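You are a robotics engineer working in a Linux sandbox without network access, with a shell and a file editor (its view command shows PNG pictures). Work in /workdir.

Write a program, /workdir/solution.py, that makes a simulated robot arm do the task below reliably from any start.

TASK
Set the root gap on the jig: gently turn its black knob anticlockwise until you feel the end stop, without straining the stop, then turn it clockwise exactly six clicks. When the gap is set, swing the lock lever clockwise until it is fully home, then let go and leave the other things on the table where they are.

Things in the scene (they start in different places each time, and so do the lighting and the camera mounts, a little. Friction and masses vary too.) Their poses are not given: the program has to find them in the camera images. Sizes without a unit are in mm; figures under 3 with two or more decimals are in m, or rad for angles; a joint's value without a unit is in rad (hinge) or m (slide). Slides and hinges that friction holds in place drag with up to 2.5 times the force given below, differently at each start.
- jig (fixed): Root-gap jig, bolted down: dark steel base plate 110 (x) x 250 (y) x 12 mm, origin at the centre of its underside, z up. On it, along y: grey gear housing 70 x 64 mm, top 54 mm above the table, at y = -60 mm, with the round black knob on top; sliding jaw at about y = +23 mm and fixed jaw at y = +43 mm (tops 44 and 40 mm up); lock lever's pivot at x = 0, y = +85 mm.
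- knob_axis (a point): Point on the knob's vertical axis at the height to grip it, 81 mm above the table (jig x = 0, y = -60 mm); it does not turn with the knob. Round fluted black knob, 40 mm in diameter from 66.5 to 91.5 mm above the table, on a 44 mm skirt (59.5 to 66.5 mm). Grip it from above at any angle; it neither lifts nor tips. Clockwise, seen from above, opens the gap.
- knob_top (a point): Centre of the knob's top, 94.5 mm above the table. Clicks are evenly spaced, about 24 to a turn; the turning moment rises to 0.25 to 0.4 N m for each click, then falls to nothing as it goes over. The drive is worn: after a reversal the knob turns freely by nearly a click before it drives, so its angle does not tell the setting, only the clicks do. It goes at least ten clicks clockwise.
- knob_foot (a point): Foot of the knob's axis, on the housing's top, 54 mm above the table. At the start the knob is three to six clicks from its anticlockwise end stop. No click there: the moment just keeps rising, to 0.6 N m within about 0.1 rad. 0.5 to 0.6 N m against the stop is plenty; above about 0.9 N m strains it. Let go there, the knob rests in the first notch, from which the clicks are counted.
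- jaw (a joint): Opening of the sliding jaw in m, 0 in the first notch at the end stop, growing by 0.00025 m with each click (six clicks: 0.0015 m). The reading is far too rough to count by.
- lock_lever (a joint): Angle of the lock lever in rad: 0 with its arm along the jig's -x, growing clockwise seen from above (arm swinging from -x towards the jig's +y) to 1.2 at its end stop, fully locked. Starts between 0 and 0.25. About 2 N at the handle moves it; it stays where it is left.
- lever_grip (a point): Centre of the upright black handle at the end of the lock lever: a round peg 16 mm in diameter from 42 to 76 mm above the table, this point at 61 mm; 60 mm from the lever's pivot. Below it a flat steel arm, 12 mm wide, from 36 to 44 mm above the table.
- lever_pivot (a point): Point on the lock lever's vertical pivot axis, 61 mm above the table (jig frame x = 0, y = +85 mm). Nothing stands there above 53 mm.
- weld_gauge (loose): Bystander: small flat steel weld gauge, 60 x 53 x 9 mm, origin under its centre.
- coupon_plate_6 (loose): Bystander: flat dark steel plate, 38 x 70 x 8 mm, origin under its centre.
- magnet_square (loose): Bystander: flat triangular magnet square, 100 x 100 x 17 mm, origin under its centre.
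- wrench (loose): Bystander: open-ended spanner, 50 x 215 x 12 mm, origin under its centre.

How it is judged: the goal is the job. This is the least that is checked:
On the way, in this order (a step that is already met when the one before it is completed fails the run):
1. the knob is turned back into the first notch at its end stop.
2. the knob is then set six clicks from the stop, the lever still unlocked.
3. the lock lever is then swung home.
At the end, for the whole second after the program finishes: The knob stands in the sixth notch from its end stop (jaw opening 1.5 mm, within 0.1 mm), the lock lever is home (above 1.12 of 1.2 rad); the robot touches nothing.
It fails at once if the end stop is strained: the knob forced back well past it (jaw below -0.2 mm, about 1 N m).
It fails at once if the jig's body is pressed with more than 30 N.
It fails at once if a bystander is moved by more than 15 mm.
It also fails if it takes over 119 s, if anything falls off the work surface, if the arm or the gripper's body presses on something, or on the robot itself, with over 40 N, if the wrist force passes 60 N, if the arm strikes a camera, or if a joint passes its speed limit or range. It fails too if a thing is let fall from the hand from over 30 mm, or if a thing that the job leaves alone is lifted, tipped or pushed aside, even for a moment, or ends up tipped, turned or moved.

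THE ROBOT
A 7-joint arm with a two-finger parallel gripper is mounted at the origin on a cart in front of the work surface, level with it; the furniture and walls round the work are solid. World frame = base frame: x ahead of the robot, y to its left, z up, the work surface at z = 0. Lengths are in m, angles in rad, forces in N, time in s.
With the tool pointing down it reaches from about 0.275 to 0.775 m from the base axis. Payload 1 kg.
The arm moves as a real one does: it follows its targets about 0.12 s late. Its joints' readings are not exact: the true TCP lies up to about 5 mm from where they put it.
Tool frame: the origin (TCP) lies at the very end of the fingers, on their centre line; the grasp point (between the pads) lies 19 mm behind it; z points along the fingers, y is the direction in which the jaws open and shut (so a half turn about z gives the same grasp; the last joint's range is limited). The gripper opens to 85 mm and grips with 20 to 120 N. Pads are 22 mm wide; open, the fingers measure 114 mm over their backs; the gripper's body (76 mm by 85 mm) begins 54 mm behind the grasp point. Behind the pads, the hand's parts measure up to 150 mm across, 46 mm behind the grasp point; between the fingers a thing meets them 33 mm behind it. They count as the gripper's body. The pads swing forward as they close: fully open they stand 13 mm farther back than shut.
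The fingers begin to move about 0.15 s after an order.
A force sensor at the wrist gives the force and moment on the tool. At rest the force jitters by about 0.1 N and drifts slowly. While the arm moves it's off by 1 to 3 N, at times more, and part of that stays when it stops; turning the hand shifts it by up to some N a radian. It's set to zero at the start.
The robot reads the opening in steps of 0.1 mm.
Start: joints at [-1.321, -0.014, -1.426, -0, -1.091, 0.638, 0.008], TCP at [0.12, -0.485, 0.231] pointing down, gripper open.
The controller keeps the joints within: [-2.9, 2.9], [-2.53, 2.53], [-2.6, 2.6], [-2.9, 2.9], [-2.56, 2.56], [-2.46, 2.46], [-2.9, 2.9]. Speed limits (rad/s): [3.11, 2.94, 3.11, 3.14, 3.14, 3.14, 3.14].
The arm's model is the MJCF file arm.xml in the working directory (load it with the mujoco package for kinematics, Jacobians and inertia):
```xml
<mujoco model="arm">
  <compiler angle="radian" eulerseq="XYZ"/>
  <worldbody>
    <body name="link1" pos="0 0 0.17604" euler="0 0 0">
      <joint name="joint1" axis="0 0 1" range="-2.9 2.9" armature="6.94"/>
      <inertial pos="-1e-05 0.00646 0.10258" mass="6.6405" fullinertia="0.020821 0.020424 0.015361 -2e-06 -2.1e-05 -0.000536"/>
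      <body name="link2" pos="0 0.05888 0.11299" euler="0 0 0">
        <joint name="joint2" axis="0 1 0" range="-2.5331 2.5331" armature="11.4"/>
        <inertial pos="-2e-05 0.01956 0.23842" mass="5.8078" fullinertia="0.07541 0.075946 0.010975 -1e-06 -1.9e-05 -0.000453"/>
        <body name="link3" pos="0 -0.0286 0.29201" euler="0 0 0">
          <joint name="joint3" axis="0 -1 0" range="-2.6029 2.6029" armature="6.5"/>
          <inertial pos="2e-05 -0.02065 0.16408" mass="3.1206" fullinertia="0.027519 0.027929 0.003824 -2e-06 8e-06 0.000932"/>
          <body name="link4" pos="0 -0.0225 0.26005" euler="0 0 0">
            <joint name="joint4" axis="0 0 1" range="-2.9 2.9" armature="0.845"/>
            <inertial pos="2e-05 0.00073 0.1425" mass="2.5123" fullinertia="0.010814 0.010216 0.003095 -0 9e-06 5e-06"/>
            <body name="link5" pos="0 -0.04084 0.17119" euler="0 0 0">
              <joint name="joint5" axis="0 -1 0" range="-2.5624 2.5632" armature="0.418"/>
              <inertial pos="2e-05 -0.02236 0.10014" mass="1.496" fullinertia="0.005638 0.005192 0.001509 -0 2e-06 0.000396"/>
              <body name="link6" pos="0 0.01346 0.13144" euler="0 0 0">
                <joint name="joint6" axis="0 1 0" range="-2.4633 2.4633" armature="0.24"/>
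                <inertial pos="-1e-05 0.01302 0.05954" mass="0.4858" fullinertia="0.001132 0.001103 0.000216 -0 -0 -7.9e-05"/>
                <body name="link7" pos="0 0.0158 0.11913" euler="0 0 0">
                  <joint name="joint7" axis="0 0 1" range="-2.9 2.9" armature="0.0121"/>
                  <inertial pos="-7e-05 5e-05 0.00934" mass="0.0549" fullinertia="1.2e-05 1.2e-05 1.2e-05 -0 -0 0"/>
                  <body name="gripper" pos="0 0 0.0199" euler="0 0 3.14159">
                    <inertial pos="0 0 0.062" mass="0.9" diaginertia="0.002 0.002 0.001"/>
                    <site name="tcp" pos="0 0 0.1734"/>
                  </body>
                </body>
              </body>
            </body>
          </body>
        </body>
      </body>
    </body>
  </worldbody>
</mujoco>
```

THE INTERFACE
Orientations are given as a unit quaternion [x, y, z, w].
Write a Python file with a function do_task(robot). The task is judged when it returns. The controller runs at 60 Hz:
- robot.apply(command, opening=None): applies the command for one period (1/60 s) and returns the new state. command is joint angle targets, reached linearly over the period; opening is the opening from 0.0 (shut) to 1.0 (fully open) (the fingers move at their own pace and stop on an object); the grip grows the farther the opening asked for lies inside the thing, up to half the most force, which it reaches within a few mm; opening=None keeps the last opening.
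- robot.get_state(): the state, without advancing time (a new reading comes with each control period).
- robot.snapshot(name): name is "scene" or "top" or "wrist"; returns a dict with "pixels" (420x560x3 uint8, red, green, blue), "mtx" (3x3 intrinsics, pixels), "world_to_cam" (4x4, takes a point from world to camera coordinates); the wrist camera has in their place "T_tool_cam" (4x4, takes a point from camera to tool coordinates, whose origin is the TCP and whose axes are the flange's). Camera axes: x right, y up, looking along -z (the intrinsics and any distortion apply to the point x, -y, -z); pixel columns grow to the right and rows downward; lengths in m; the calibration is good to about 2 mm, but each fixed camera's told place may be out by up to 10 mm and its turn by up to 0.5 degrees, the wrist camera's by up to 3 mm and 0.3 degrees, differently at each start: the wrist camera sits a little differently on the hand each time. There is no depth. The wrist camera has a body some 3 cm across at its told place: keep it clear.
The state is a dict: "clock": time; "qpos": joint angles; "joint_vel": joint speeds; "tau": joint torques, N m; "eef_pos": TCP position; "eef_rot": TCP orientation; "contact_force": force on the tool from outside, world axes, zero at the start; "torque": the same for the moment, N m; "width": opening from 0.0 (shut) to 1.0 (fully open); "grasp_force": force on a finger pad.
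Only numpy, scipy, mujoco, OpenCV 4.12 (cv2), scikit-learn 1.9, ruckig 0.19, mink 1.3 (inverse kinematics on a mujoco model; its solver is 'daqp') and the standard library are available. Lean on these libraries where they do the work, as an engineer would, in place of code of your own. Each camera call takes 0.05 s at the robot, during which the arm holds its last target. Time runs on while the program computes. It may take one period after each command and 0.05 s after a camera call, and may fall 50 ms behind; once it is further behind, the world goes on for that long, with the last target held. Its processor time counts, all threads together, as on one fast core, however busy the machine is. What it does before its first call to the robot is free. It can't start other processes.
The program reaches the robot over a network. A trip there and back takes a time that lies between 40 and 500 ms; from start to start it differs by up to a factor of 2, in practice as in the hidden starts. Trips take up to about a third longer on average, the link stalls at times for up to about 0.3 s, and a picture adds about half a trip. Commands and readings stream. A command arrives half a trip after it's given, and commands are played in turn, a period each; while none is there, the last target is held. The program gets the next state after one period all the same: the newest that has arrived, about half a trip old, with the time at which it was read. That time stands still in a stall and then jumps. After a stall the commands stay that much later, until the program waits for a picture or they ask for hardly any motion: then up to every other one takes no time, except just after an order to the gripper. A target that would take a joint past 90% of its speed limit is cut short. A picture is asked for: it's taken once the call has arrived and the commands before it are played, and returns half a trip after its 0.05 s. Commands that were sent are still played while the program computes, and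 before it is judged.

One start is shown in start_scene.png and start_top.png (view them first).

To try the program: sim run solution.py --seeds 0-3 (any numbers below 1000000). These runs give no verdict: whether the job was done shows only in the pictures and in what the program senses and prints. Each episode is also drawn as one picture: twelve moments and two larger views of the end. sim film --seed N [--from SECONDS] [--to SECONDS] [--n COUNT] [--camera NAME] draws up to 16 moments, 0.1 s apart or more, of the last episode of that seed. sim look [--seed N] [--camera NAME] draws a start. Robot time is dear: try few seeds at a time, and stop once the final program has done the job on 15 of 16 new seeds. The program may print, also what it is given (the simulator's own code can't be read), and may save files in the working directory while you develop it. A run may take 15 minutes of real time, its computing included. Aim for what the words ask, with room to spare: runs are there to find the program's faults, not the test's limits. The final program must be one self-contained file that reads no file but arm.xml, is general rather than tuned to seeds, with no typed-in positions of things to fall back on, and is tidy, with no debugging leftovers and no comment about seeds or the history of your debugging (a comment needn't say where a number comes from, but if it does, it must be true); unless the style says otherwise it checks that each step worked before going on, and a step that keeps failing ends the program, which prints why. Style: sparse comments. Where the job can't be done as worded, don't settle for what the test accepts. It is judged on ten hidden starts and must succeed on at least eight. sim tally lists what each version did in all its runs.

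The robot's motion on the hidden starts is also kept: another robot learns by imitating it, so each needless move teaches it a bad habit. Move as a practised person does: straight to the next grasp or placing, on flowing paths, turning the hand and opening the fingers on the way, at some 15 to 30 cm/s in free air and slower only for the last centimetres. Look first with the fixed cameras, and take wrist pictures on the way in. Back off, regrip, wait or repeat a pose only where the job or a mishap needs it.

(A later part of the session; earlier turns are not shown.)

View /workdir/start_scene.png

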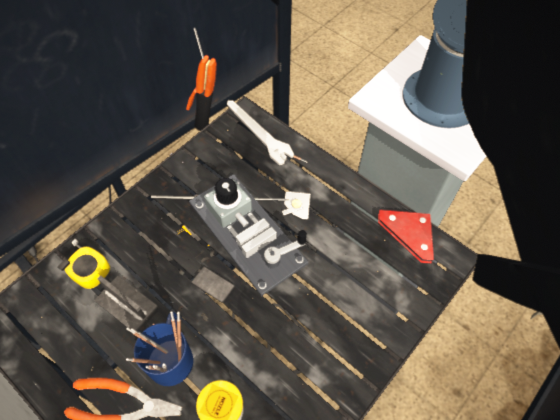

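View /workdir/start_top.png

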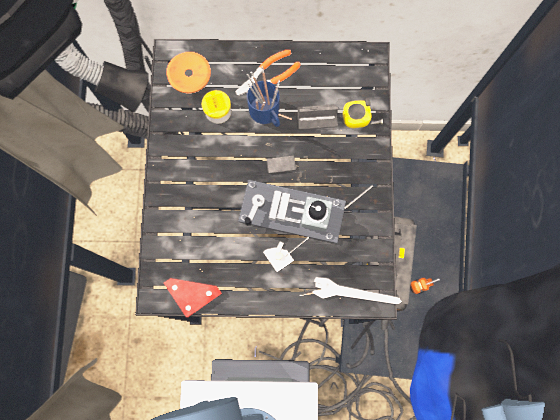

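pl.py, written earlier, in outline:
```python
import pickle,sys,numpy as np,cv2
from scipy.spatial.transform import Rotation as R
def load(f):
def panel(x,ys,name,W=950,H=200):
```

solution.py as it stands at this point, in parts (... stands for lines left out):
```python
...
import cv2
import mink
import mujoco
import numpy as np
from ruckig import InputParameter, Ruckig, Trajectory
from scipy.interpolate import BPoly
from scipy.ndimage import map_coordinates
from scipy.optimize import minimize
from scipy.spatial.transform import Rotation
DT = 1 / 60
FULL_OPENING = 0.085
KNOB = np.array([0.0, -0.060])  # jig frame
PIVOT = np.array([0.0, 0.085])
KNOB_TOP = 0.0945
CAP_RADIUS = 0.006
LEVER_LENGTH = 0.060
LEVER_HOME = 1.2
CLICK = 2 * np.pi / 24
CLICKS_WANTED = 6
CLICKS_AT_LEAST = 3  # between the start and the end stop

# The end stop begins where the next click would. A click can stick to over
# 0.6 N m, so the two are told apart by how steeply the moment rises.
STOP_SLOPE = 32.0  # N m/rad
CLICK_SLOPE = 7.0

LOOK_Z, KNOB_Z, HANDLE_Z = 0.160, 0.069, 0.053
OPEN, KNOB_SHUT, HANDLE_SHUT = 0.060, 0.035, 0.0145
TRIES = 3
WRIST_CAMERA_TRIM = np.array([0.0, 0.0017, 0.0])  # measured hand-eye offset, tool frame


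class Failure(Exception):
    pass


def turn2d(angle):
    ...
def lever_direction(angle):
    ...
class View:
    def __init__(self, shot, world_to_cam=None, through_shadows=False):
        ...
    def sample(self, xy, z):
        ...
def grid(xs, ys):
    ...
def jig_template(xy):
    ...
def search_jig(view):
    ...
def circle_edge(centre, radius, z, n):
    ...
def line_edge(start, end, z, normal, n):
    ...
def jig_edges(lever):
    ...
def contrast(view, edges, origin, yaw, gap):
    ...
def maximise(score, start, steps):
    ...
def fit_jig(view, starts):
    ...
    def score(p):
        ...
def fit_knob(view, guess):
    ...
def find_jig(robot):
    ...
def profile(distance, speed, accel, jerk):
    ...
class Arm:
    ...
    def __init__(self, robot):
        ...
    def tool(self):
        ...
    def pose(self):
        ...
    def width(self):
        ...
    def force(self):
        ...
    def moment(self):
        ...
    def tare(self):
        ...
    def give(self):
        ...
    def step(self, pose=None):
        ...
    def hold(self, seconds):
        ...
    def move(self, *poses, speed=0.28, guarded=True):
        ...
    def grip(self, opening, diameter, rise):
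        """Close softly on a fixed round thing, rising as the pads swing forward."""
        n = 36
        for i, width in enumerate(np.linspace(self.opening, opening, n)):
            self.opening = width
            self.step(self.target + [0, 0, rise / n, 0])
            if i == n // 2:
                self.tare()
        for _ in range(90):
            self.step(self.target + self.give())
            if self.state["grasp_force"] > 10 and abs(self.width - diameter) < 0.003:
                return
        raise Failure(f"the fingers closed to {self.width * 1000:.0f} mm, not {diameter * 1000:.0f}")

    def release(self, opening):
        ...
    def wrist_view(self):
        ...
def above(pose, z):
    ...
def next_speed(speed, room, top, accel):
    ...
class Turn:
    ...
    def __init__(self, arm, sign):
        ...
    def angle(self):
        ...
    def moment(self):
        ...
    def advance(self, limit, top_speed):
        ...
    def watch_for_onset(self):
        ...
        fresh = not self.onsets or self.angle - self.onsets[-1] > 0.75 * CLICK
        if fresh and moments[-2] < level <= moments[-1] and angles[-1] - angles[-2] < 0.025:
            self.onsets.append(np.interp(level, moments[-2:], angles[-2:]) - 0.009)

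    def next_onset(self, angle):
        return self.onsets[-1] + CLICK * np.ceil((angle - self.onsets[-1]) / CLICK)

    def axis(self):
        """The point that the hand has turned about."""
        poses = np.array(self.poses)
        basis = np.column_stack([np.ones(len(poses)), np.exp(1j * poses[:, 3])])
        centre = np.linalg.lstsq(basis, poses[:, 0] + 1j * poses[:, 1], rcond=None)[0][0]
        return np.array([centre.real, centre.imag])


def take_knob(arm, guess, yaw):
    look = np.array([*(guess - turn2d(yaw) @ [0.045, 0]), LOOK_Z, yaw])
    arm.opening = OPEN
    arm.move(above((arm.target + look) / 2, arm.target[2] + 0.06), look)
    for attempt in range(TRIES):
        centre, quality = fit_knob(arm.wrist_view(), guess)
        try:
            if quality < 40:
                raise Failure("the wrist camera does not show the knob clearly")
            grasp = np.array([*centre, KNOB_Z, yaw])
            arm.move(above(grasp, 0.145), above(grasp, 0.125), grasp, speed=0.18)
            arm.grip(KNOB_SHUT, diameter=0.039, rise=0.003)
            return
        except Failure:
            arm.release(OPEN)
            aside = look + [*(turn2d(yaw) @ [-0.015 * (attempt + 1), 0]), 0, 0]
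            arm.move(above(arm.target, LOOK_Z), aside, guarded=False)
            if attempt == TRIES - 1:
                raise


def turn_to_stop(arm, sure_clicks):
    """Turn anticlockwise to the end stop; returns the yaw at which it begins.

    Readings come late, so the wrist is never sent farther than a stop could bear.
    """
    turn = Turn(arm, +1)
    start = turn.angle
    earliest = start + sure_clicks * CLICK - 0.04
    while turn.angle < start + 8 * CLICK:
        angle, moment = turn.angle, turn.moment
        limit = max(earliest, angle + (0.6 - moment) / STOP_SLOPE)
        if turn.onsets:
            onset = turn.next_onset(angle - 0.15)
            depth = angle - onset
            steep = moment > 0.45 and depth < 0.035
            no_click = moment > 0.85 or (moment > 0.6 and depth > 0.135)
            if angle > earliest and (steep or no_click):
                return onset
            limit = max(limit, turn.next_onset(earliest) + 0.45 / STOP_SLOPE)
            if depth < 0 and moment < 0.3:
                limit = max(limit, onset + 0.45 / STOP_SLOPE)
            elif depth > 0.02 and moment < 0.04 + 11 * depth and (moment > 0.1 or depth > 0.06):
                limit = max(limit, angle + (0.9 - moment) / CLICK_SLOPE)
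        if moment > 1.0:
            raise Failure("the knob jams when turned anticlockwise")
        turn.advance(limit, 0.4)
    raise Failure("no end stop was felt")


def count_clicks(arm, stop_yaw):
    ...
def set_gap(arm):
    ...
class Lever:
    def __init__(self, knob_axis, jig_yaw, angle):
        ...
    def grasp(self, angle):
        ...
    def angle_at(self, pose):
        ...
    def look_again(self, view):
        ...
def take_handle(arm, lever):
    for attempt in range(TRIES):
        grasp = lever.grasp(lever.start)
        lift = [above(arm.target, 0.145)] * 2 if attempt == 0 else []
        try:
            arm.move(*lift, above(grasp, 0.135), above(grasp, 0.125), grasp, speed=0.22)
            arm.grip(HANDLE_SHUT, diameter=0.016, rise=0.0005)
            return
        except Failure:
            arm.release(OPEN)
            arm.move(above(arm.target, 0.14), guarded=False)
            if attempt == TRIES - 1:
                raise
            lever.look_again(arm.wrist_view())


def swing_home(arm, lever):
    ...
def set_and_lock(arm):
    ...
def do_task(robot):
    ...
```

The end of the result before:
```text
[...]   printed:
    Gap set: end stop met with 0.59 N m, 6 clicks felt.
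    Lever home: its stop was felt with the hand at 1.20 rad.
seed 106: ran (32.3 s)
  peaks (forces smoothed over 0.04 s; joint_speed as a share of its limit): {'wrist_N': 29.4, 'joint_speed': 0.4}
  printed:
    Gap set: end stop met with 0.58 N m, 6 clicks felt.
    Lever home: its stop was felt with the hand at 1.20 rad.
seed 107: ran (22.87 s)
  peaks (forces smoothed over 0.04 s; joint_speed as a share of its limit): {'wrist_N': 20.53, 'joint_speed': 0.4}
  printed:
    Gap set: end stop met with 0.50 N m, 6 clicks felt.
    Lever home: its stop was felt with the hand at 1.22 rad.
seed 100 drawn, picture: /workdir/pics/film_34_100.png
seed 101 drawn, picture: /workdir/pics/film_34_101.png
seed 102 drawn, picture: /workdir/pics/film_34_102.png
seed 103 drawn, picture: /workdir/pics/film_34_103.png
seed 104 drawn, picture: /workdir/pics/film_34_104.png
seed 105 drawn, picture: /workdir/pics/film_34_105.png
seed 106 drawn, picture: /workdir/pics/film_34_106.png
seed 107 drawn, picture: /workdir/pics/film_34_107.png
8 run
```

```bash
cd /workdir; mv d/L_* old; cat solution.py log.py dev.py > x.py; sim run x.py --seeds 102-103 | grep -E "seed|Gap|knob|click|stop"; python pl.py d/L_*; cp z.png z2.png; python chk.py; python - <<'E'
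from pl import *;import glob
np.set_printoptions(precision=3,suppress=True,linewidth=190)
for f in glob.glob('d/L_*'):
    d=load(f);y=d['yaw'];m=-d['M'][:,2];i0=(d['gf']>40).argmax();i1=np.argmax(np.where(d['gf']>40,y,-9));last=-9;print(f)
    for i in range(i0+10,i1):
        b=m[(y>y[i]-.075)&(y<y[i]-.03)&(np.arange(len(y))<i)&(np.arange(len(y))>i0)]
        if len(b) and np.ptp(b)<.05 and m[i]>b.mean()+.1 and y[i]>last+.19:
            c=np.interp(b.mean()+.1,m[i-1:i+1],y[i-1:i+1]);print(round(c,4),round(c-last,4),round(b.mean(),3),np.interp(c+np.arange(-.02,.031,.005),np.maximum.accumulate(y[i0:i1]),m[i0:i1])-b.mean());last=c
    print('max target',d['tg'][i0:i1,3].max(),y[i1]); print(np.c_[d['t'],d['tg'][:,3],y,m][i1-70:i1+2:4])
E
```

View /workdir/z2.png

```text
seed 102: ran (30.42 s)
    fit_knob 3.96 (array([ 0.5365, -0.1252]), np.float64(87.43368530273438))
    take_knob 6.12 None
    turn_to_stop 14.97 1.249246462998209
    Gap set: end stop met with 0.76 N m, 6 clicks felt.
    count_clicks 20.07 [ 0.5348 -0.1244]
    Lever home: its stop was felt with the hand at 1.22 rad.
seed 103: ran (32.18 s)
    fit_knob 3.98 (array([ 0.5727, -0.1799]), np.float64(70.0167007446289))
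    take_knob 6.32 None
    turn_to_stop 16.52 1.764160848671979
    Gap set: end stop met with 0.71 N m, 6 clicks felt.
    count_clicks 21.73 [ 0.5732 -0.1779]
    Lever home: its stop was felt with the hand at 1.22 rad.
seed 102 drawn, picture: /workdir/pics/film_36_102.png
seed 103 drawn, picture: /workdir/pics/film_36_103.png
1da4 T 30.3 acw n 6 clickmax 0.69 stopM 0.72 cw n 6 first 0.259 end 0.180 total 1.747 Fz 27 -19 Flev 38 lever scene 1.185 wrist 1.218(76) swing 1.319 q7 -2.09
ad44 T 28.5 acw n 5 clickmax 0.64 stopM 0.76 cw n 6 first 0.258 end 0.182 total 1.746 Fz 17 -23 Flev 21 lever scene 1.365 wrist 1.205(74) swing 1.311 q7 -1.49
d/L_ad44_24527_2019.pkl
-0.0484 8.9516 0.033 [ 0.002 -0.001 -0.001  0.024  0.1    0.149  0.197  0.241  0.282  0.323  0.366]
0.2158 0.2643 0.042 [ 0.    -0.    -0.001  0.033  0.1    0.136  0.172  0.225  0.232  0.195  0.246]
0.4777 0.2619 0.046 [ 0.004  0.002 -0.002  0.043  0.1    0.154  0.204  0.249  0.292  0.335  0.377]
0.7494 0.2716 0.028 [-0.005  0.015  0.047  0.057  0.1    0.131  0.159  0.193  0.234  0.284  0.326]
1.0118 0.2624 0.003 [-0.01   0.006  0.056  0.094  0.126  0.146  0.194  0.224  0.253  0.31   0.356]
1.2582 0.2465 0.019 [0.003 0.002 0.001 0.024 0.1   0.263 0.425 0.601 0.737 0.737 0.737]
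max target 1.2808940159522644 1.2775262784042378
[[14.3    1.266  1.145  0.013]
 [14.392  1.273  1.175  0.026]
 [14.475  1.277  1.205  0.022]
 [14.55   1.278  1.228  0.023]
 [14.617  1.278  1.241  0.019]
 [14.683  1.279  1.247  0.021]
 [14.75   1.279  1.252  0.025]
 [14.767  1.28   1.253  0.043]
 [14.833  1.28   1.259  0.128]
 [14.95   1.281  1.269  0.454]
 [15.008  1.277  1.272  0.559]
 [15.075  1.261  1.274  0.631]
 [15.133  1.235  1.275  0.663]
 [15.192  1.205  1.276  0.686]
 [15.258  1.175  1.276  0.708]
 [15.317  1.145  1.277  0.727]
 [15.383  1.115  1.277  0.741]
 [15.442  1.085  1.277  0.758]]
d/L_1da4_24529_2020.pkl
0.4674 9.4674 0.0 [-0.006 -0.005  0.008  0.029  0.1    0.119  0.146  0.186  0.211  0.207  0.27 ]
0.7337 0.2663 0.002 [ 0.     0.002 -0.001  0.037  0.1    0.165  0.211  0.257  0.303  0.342  0.379]
1.0007 0.2671 0.001 [0.001 0.004 0.048 0.077 0.1   0.147 0.179 0.203 0.239 0.291 0.34 ]
1.2553 0.2545 -0.007 [0.001 0.002 0.003 0.057 0.1   0.098 0.109 0.111 0.181 0.239 0.22 ]
1.5241 0.2689 -0.002 [-0.004 -0.004  0.042  0.079  0.1    0.145  0.182  0.205  0.235  0.285  0.325]
1.7732 0.2491 -0.0 [0.001 0.005 0.003 0.025 0.1   0.26  0.431 0.606 0.718 0.718 0.718]
max target 1.793498980086978 1.7916288095708246
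[[15.842  1.77   1.644 -0.002]
 [15.9    1.774  1.649  0.001]
 [15.967  1.78   1.663  0.   ]
 [16.033  1.788  1.683  0.001]
 [16.1    1.79   1.707 -0.006]
 [16.167  1.791  1.732 -0.004]
 [16.2    1.791  1.743  0.004]
 [16.242  1.792  1.754  0.002]
 [16.367  1.792  1.771  0.038]
 [16.433  1.793  1.778  0.239]
 [16.5    1.793  1.783  0.431]
 [16.542  1.789  1.786  0.521]
 [16.608  1.774  1.788  0.606]
 [16.708  1.748  1.79   0.659]
 [16.783  1.718  1.791  0.679]
 [16.842  1.688  1.791  0.692]
 [16.908  1.658  1.791  0.705]
 [16.942  1.628  1.792  0.716]]
```

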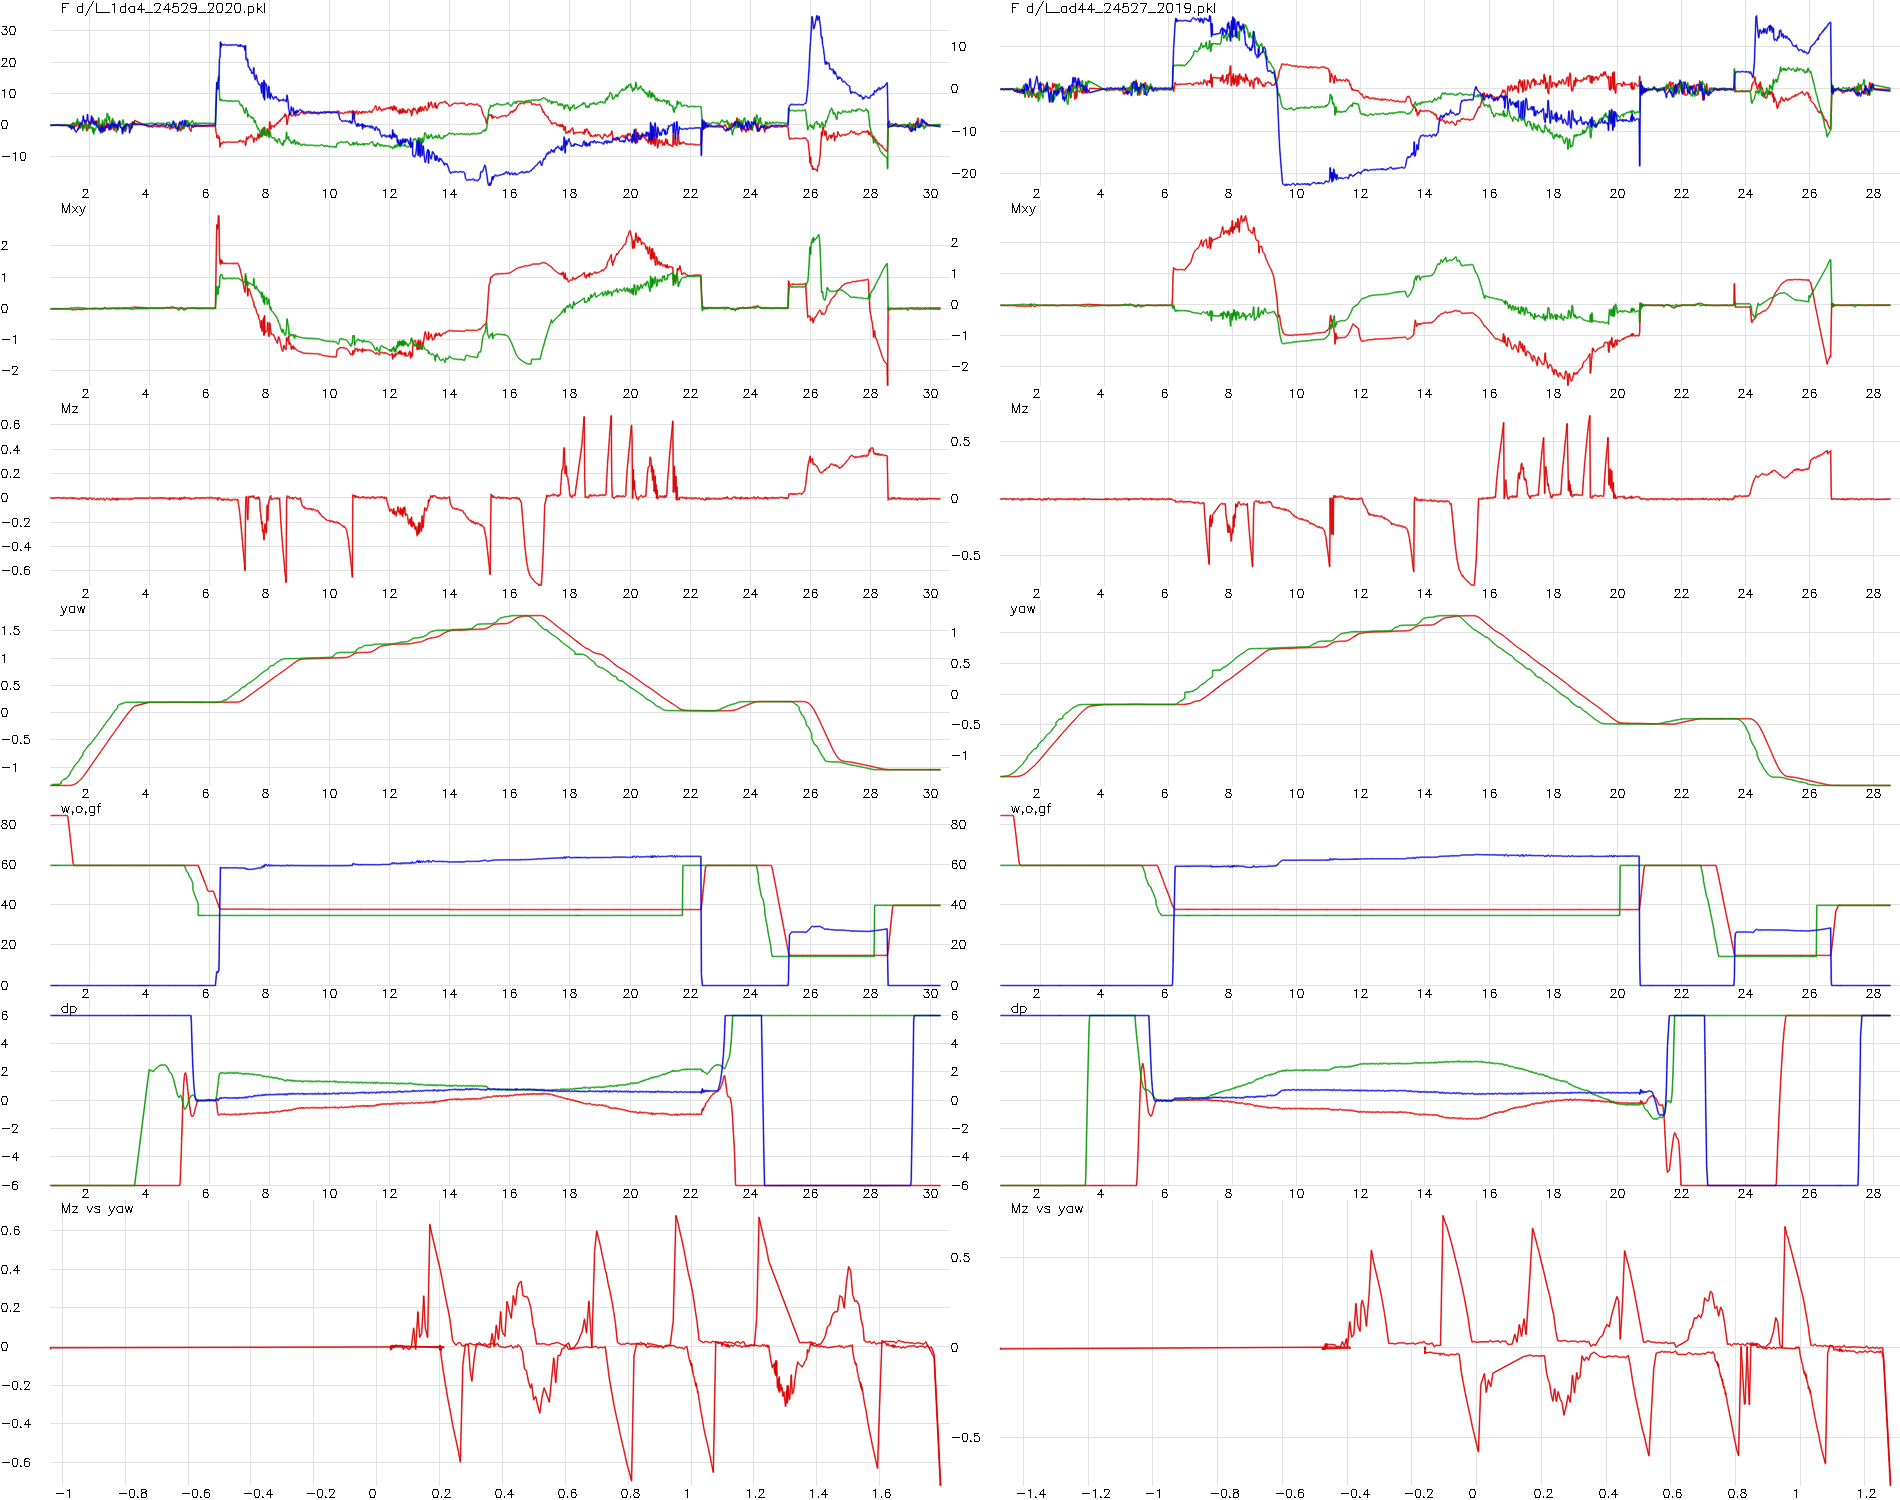

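```bash
cd /workdir; python - <<'E'
s=open('solution.py').read()
s=s.replace('''    def axis(self):''','''    def stop_limit(self, onset):
        """How far to go should the stop be at this onset, by the earliest phase felt."""
        shifts = (np.array(self.onsets) - onset + CLICK / 2) % CLICK - CLICK / 2
        return onset + shifts.min() + 0.5 / STOP_SLOPE

    def axis(self):''')
s=s.replace("turn.next_onset(earliest) + 0.45 / STOP_SLOPE","turn.stop_limit(turn.next_onset(earliest))").replace("max(limit, onset + 0.45 / STOP_SLOPE)","max(limit, turn.stop_limit(onset))")
s=s.replace("0.060, 0.035, 0.0145","0.060, 0.0367, 0.0151").replace("rise=0.003)","rise=0.0035)").replace("rise=0.0005","rise=0.001")
s=s.replace('["grasp_force"] > 10','["grasp_force"] > 6')
open('solution.py','w').write(s)
E
mv d/L_* old; cat solution.py log.py dev.py > x.py; sim run x.py --seeds 102,103,105 | grep -E "seed|Gap|peaks|stop|Stop"; python pl.py $(ls d/L_*|head -2); python chk.py
```

View /workdir/z.png

```text
seed 102: ran (30.77 s)
  peaks (forces smoothed over 0.04 s; joint_speed as a share of its limit): {'wrist_N': 25.39, 'joint_speed': 0.39}
    turn_to_stop 14.8 1.247362179179704
    Gap set: end stop met with 0.63 N m, 6 clicks felt.
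    Lever home: its stop was felt with the hand at 1.22 rad.
seed 103: ran (33.56 s, 0.05 s of it while the program computed)
  peaks (forces smoothed over 0.04 s; joint_speed as a share of its limit): {'wrist_N': 26.41, 'joint_speed': 0.41}
    turn_to_stop 17.77 1.7604830651471197
    Gap set: end stop met with 0.56 N m, 6 clicks felt.
    Lever home: its stop was felt with the hand at 1.22 rad.
seed 105: ran (27.99 s)
  peaks (forces smoothed over 0.04 s; joint_speed as a share of its limit): {'wrist_N': 29.15, 'joint_speed': 0.39}
    turn_to_stop 12.82 1.104251219047128
    Gap set: end stop met with 0.58 N m, 6 clicks felt.
    Lever home: its stop was felt with the hand at 1.20 rad.
seed 102 drawn, picture: /workdir/pics/film_39_102.png
seed 103 drawn, picture: /workdir/pics/film_39_103.png
seed 105 drawn, picture: /workdir/pics/film_39_105.png
1da4 T 31.7 acw n 6 clickmax 0.68 stopM 0.57 cw n 6 first 0.245 end 0.183 total 1.742 Fz 21 -19 Flev 27 lever scene 1.180 wrist 1.219(78) swing 1.338 q7 -2.08
99a7 T 26.1 acw n 4 clickmax 0.75 stopM 0.61 cw n 6 first 0.259 end 0.180 total 1.747 Fz 20 -18 Flev 22 lever scene 1.130 wrist 1.205(66) swing 1.309 q7 -1.23
ad44 T 28.9 acw n 5 clickmax 0.68 stopM 0.63 cw n 6 first 0.250 end 0.178 total 1.744 Fz 16 -25 Flev 22 lever scene 0.675 wrist 1.210(69) swing 1.351 q7 -1.49
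```

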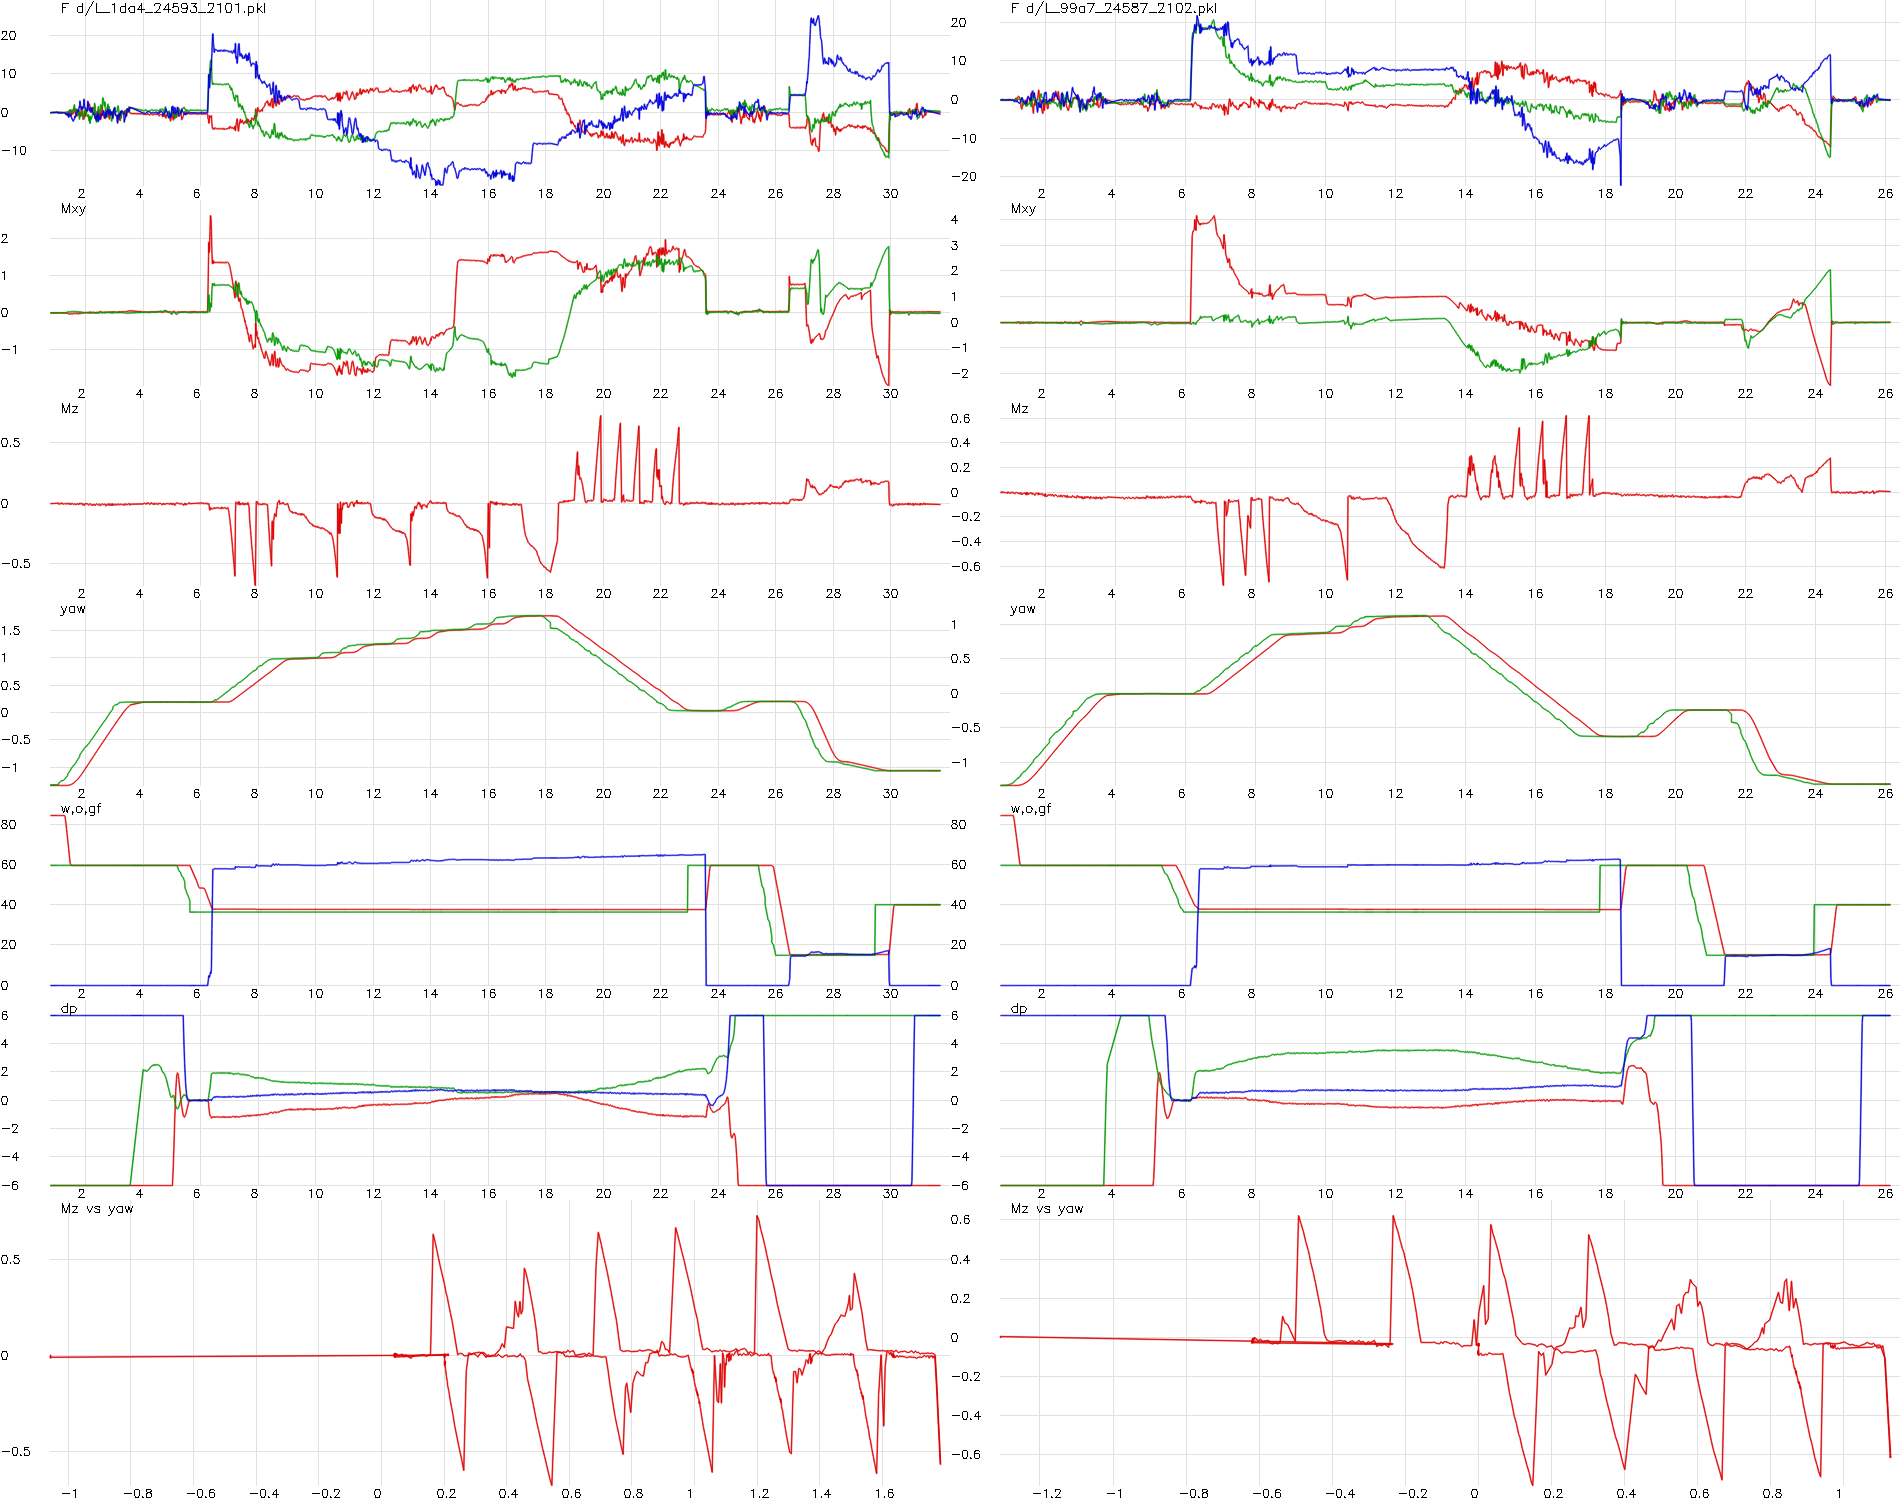

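View /workdir/m_w.png

```bash
cd /workdir; sed -i 's/0.0, 0.0017, 0.0/0.0, 0.0013, 0.0/' solution.py; sim run solution.py --seeds 200-207 > r1.txt; grep -v -E "printed|drawn" r1.txt | sed 's/peaks.*limit)://'
```

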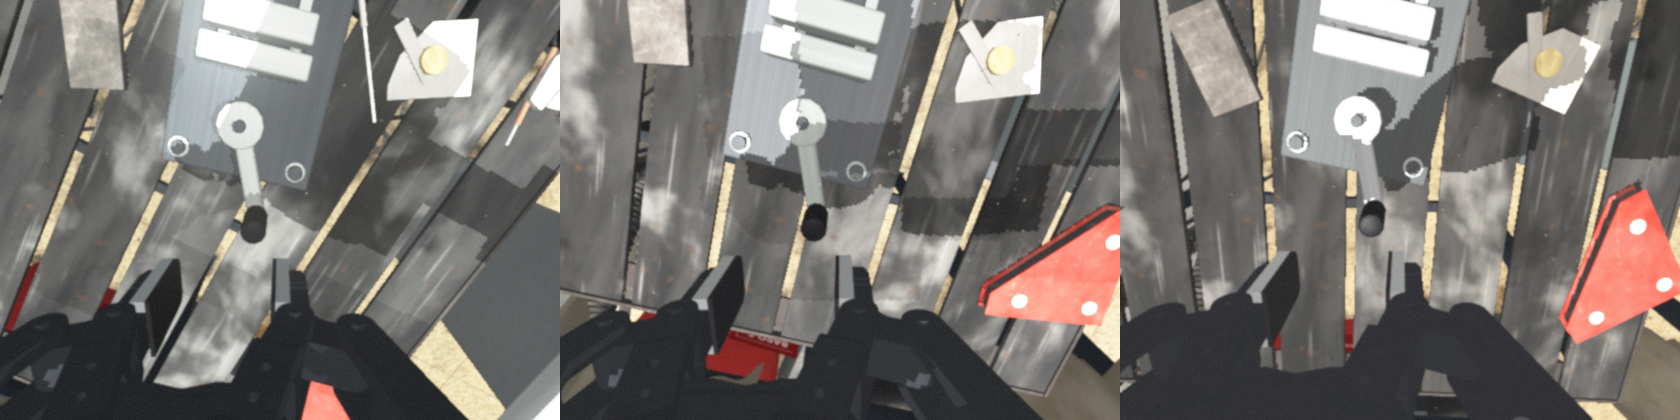

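```text
seed 200: ran (29.17 s)
   {'wrist_N': 31.08, 'joint_speed': 0.38}
    Gap set: end stop met with 0.57 N m, 6 clicks felt.
    Lever home: its stop was felt with the hand at 1.21 rad.
seed 201: ran (29.79 s)
   {'wrist_N': 21.14, 'joint_speed': 0.4}
    Gap set: end stop met with 0.63 N m, 6 clicks felt.
    Lever home: its stop was felt with the hand at 1.19 rad.
seed 202: ran (25.78 s)
   {'wrist_N': 24.18, 'joint_speed': 0.4}
    Gap set: end stop met with 0.64 N m, 6 clicks felt.
    Lever home: its stop was felt with the hand at 1.23 rad.
seed 203: ran (26.55 s)
   {'wrist_N': 19.03, 'joint_speed': 0.39}
    Gap set: end stop met with 0.60 N m, 6 clicks felt.
    Lever home: its stop was felt with the hand at 1.23 rad.
seed 204: ran (28.42 s)
   {'wrist_N': 25.79, 'joint_speed': 0.41}
    Gap set: end stop met with 0.53 N m, 6 clicks felt.
    Lever home: its stop was felt with the hand at 1.20 rad.
seed 205: ran (26.27 s)
   {'wrist_N': 23.65, 'joint_speed': 0.39}
    Gap set: end stop met with 0.62 N m, 6 clicks felt.
    Lever home: its stop was felt with the hand at 1.23 rad.
seed 206: ran (30.07 s)
   {'wrist_N': 26.08, 'joint_speed': 0.39}
    Gap set: end stop met with 0.58 N m, 6 clicks felt.
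    Lever home: its stop was felt with the hand at 1.21 rad.
seed 207: ran (32.49 s)
   {'wrist_N': 30.43, 'joint_speed': 0.39}
    Gap set: end stop met with 0.63 N m, 6 clicks felt.
    Lever home: its stop was felt with the hand at 1.20 rad.
8 run
```

```bash
cd /workdir; sim run solution.py --seeds 208-215 > r2.txt; grep -v -E "printed|drawn" r2.txt | sed 's/peaks.*limit)://'; sim tally; python - <<'E'
import re,cv2,numpy as np
P=re.findall(r'picture: (\S+)',open('r1.txt').read()+open('r2.txt').read())
ims=[cv2.resize(cv2.imread(p)[675:],None,fx=.42,fy=.42,interpolation=cv2.INTER_AREA) for p in P]
ims=[np.clip(i*1.5,0,255).astype(np.uint8) for i in ims]
cv2.imwrite('z.png',np.vstack([np.hstack(ims[i:i+4]) for i in range(0,16,4)]))
E
```

View /workdir/z.png

```text
seed 208: ran (32.27 s)
   {'wrist_N': 29.8, 'joint_speed': 0.39}
    Gap set: end stop met with 0.58 N m, 6 clicks felt.
    Lever home: its stop was felt with the hand at 1.20 rad.
seed 209: ran (29.68 s)
   {'wrist_N': 22.24, 'joint_speed': 0.38}
    Gap set: end stop met with 0.58 N m, 6 clicks felt.
    Lever home: its stop was felt with the hand at 1.22 rad.
seed 210: ran (27.38 s)
   {'wrist_N': 21.82, 'joint_speed': 0.39}
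    Gap set: end stop met with 0.62 N m, 6 clicks felt.
    Lever home: its stop was felt with the hand at 1.23 rad.
seed 211: ran (28.62 s)
   {'wrist_N': 28.28, 'joint_speed': 0.39}
    Gap set: end stop met with 0.59 N m, 6 clicks felt.
    Lever home: its stop was felt with the hand at 1.21 rad.
seed 212: ran (22.41 s)
   {'wrist_N': 22.07, 'joint_speed': 0.4}
    Gap set: end stop met with 0.63 N m, 6 clicks felt.
    Lever home: its stop was felt with the hand at 1.20 rad.
seed 213: ran (24.89 s)
   {'wrist_N': 22.34, 'joint_speed': 0.39}
    Gap set: end stop met with 0.54 N m, 6 clicks felt.
    Lever home: its stop was felt with the hand at 1.22 rad.
seed 214: ran (26.31 s, 0.05 s of it while the program computed)
   {'wrist_N': 24.92, 'joint_speed': 0.39}
    Gap set: end stop met with 0.57 N m, 6 clicks felt.
    Lever home: its stop was felt with the hand at 1.21 rad.
seed 215: ran (27.56 s)
   {'wrist_N': 20.64, 'joint_speed': 0.4}
    Gap set: end stop met with 0.57 N m, 6 clicks felt.
    Lever home: its stop was felt with the hand at 1.19 rad.
8 run
versions 1-2: 12 runs
version 3, x.py: 2 runs, on seeds 0-1; peak wrist force 33 N, highest fall 0 mm, largest shift of a thing to be left alone 0 mm
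version 4, x.py: 1 runs, on seeds 0; peak wrist force 20 N, highest fall 0 mm, largest shift of a thing to be left alone 0 mm
version 5, x.py: 2 runs, on seeds 2-3; peak wrist force 58 N, highest fall 0 mm, largest shift of a thing to be left alone 0 mm
version 6, x.py: 2 runs, on seeds 2-3; peak wrist force 25 N, highest fall 0 mm, largest shift of a thing to be left alone 0 mm
version 7, x.py: 4 runs, on seeds 20-23; peak wrist force 27 N, highest fall 0 mm, largest shift of a thing to be left alone 0 mm
version 8, x.py: 1 runs, on seeds 24; peak wrist force 33 N, highest fall 0 mm, largest shift of a thing to be left alone 0 mm
version 9, x.py: 1 runs, on seeds 25; peak wrist force 31 N, highest fall 0 mm, largest shift of a thing to be left alone 0 mm
version 10, x.py: 1 runs, on seeds 24; peak wrist force 27 N, highest fall 0 mm, largest shift of a thing to be left alone 0 mm
version 11, solution.py: 8 runs, on seeds 100-107; peak wrist force 36 N, highest fall 0 mm, largest shift of a thing to be left alone 0 mm
version 12, x.py: 2 runs, on seeds 102-103; peak wrist force 36 N, highest fall 0 mm, largest shift of a thing to be left alone 0 mm
version 13, x.py: 3 runs, on seeds 102-103,105; peak wrist force 29 N, highest fall 0 mm, largest shift of a thing to be left alone 0 mm
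version 14, solution.py as it stands: 16 runs, on seeds 200-215; peak wrist force 31 N, highest fall 0 mm, largest shift of a thing to be left alone 0 mm
```

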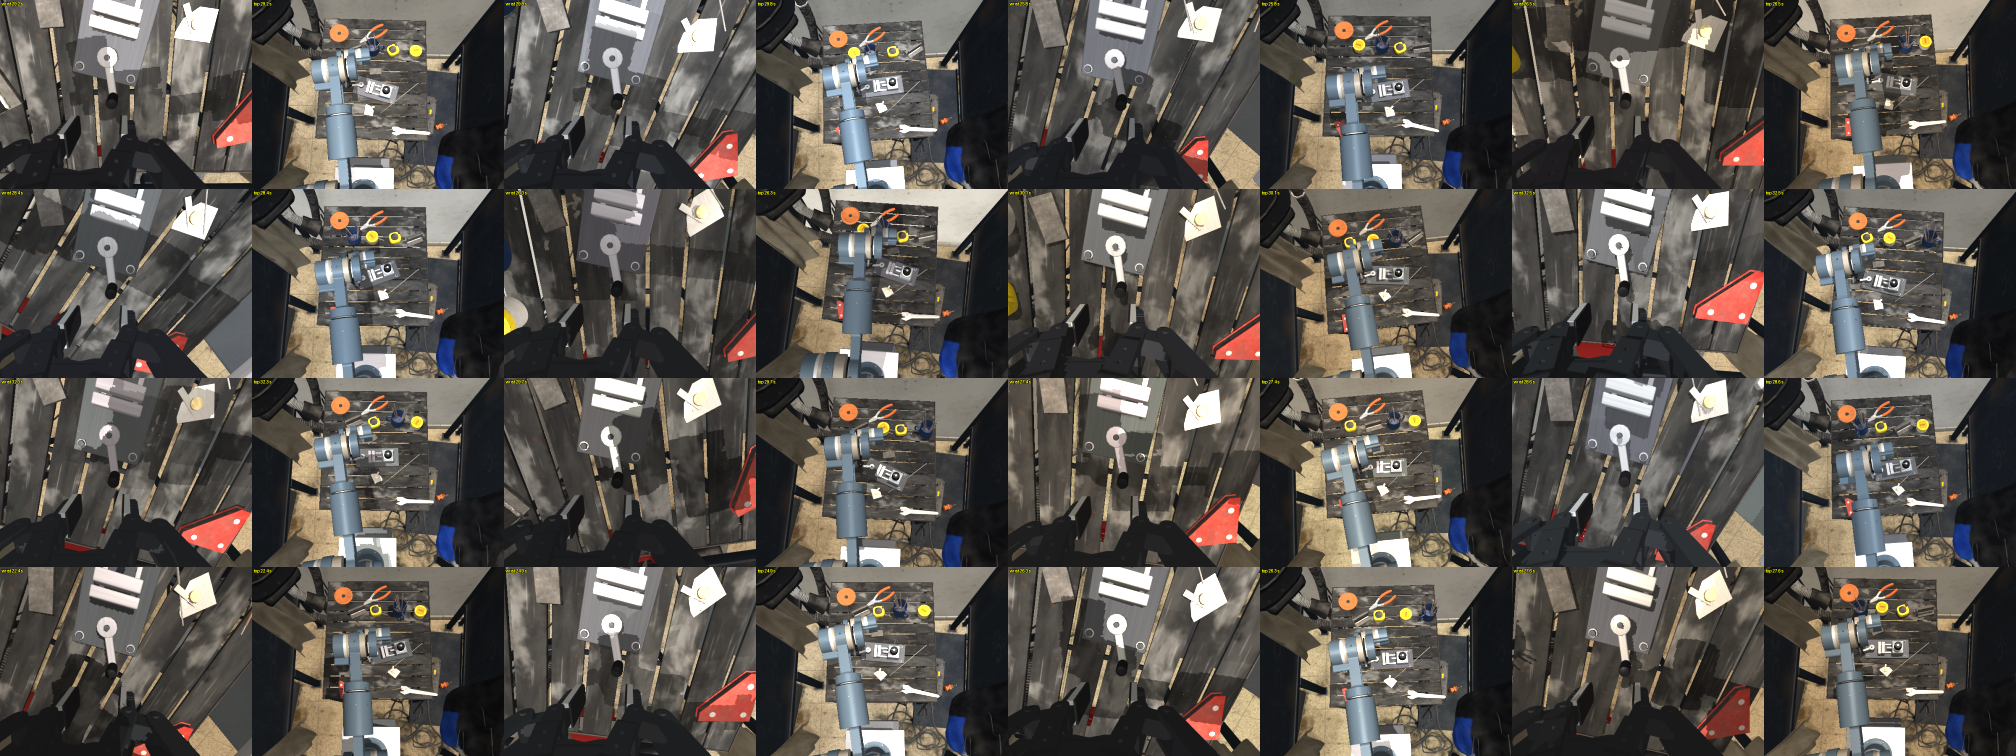

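```bash
cd /workdir; rm -rf d old __pycache__ x.py t.py u.py e?.py dev.py log.py lag.py fault.py chk.py pl.py probe.py mont.py m_*.png z*.png r?.txt; ls; sim tally | tail -1
```

```text
arm.xml
pics
solution.py
start_scene.png
start_top.png
version 14, solution.py as it stands: 16 runs, on seeds 200-215; peak wrist force 31 N, highest fall 0 mm, largest shift of a thing to be left alone 0 mm
```

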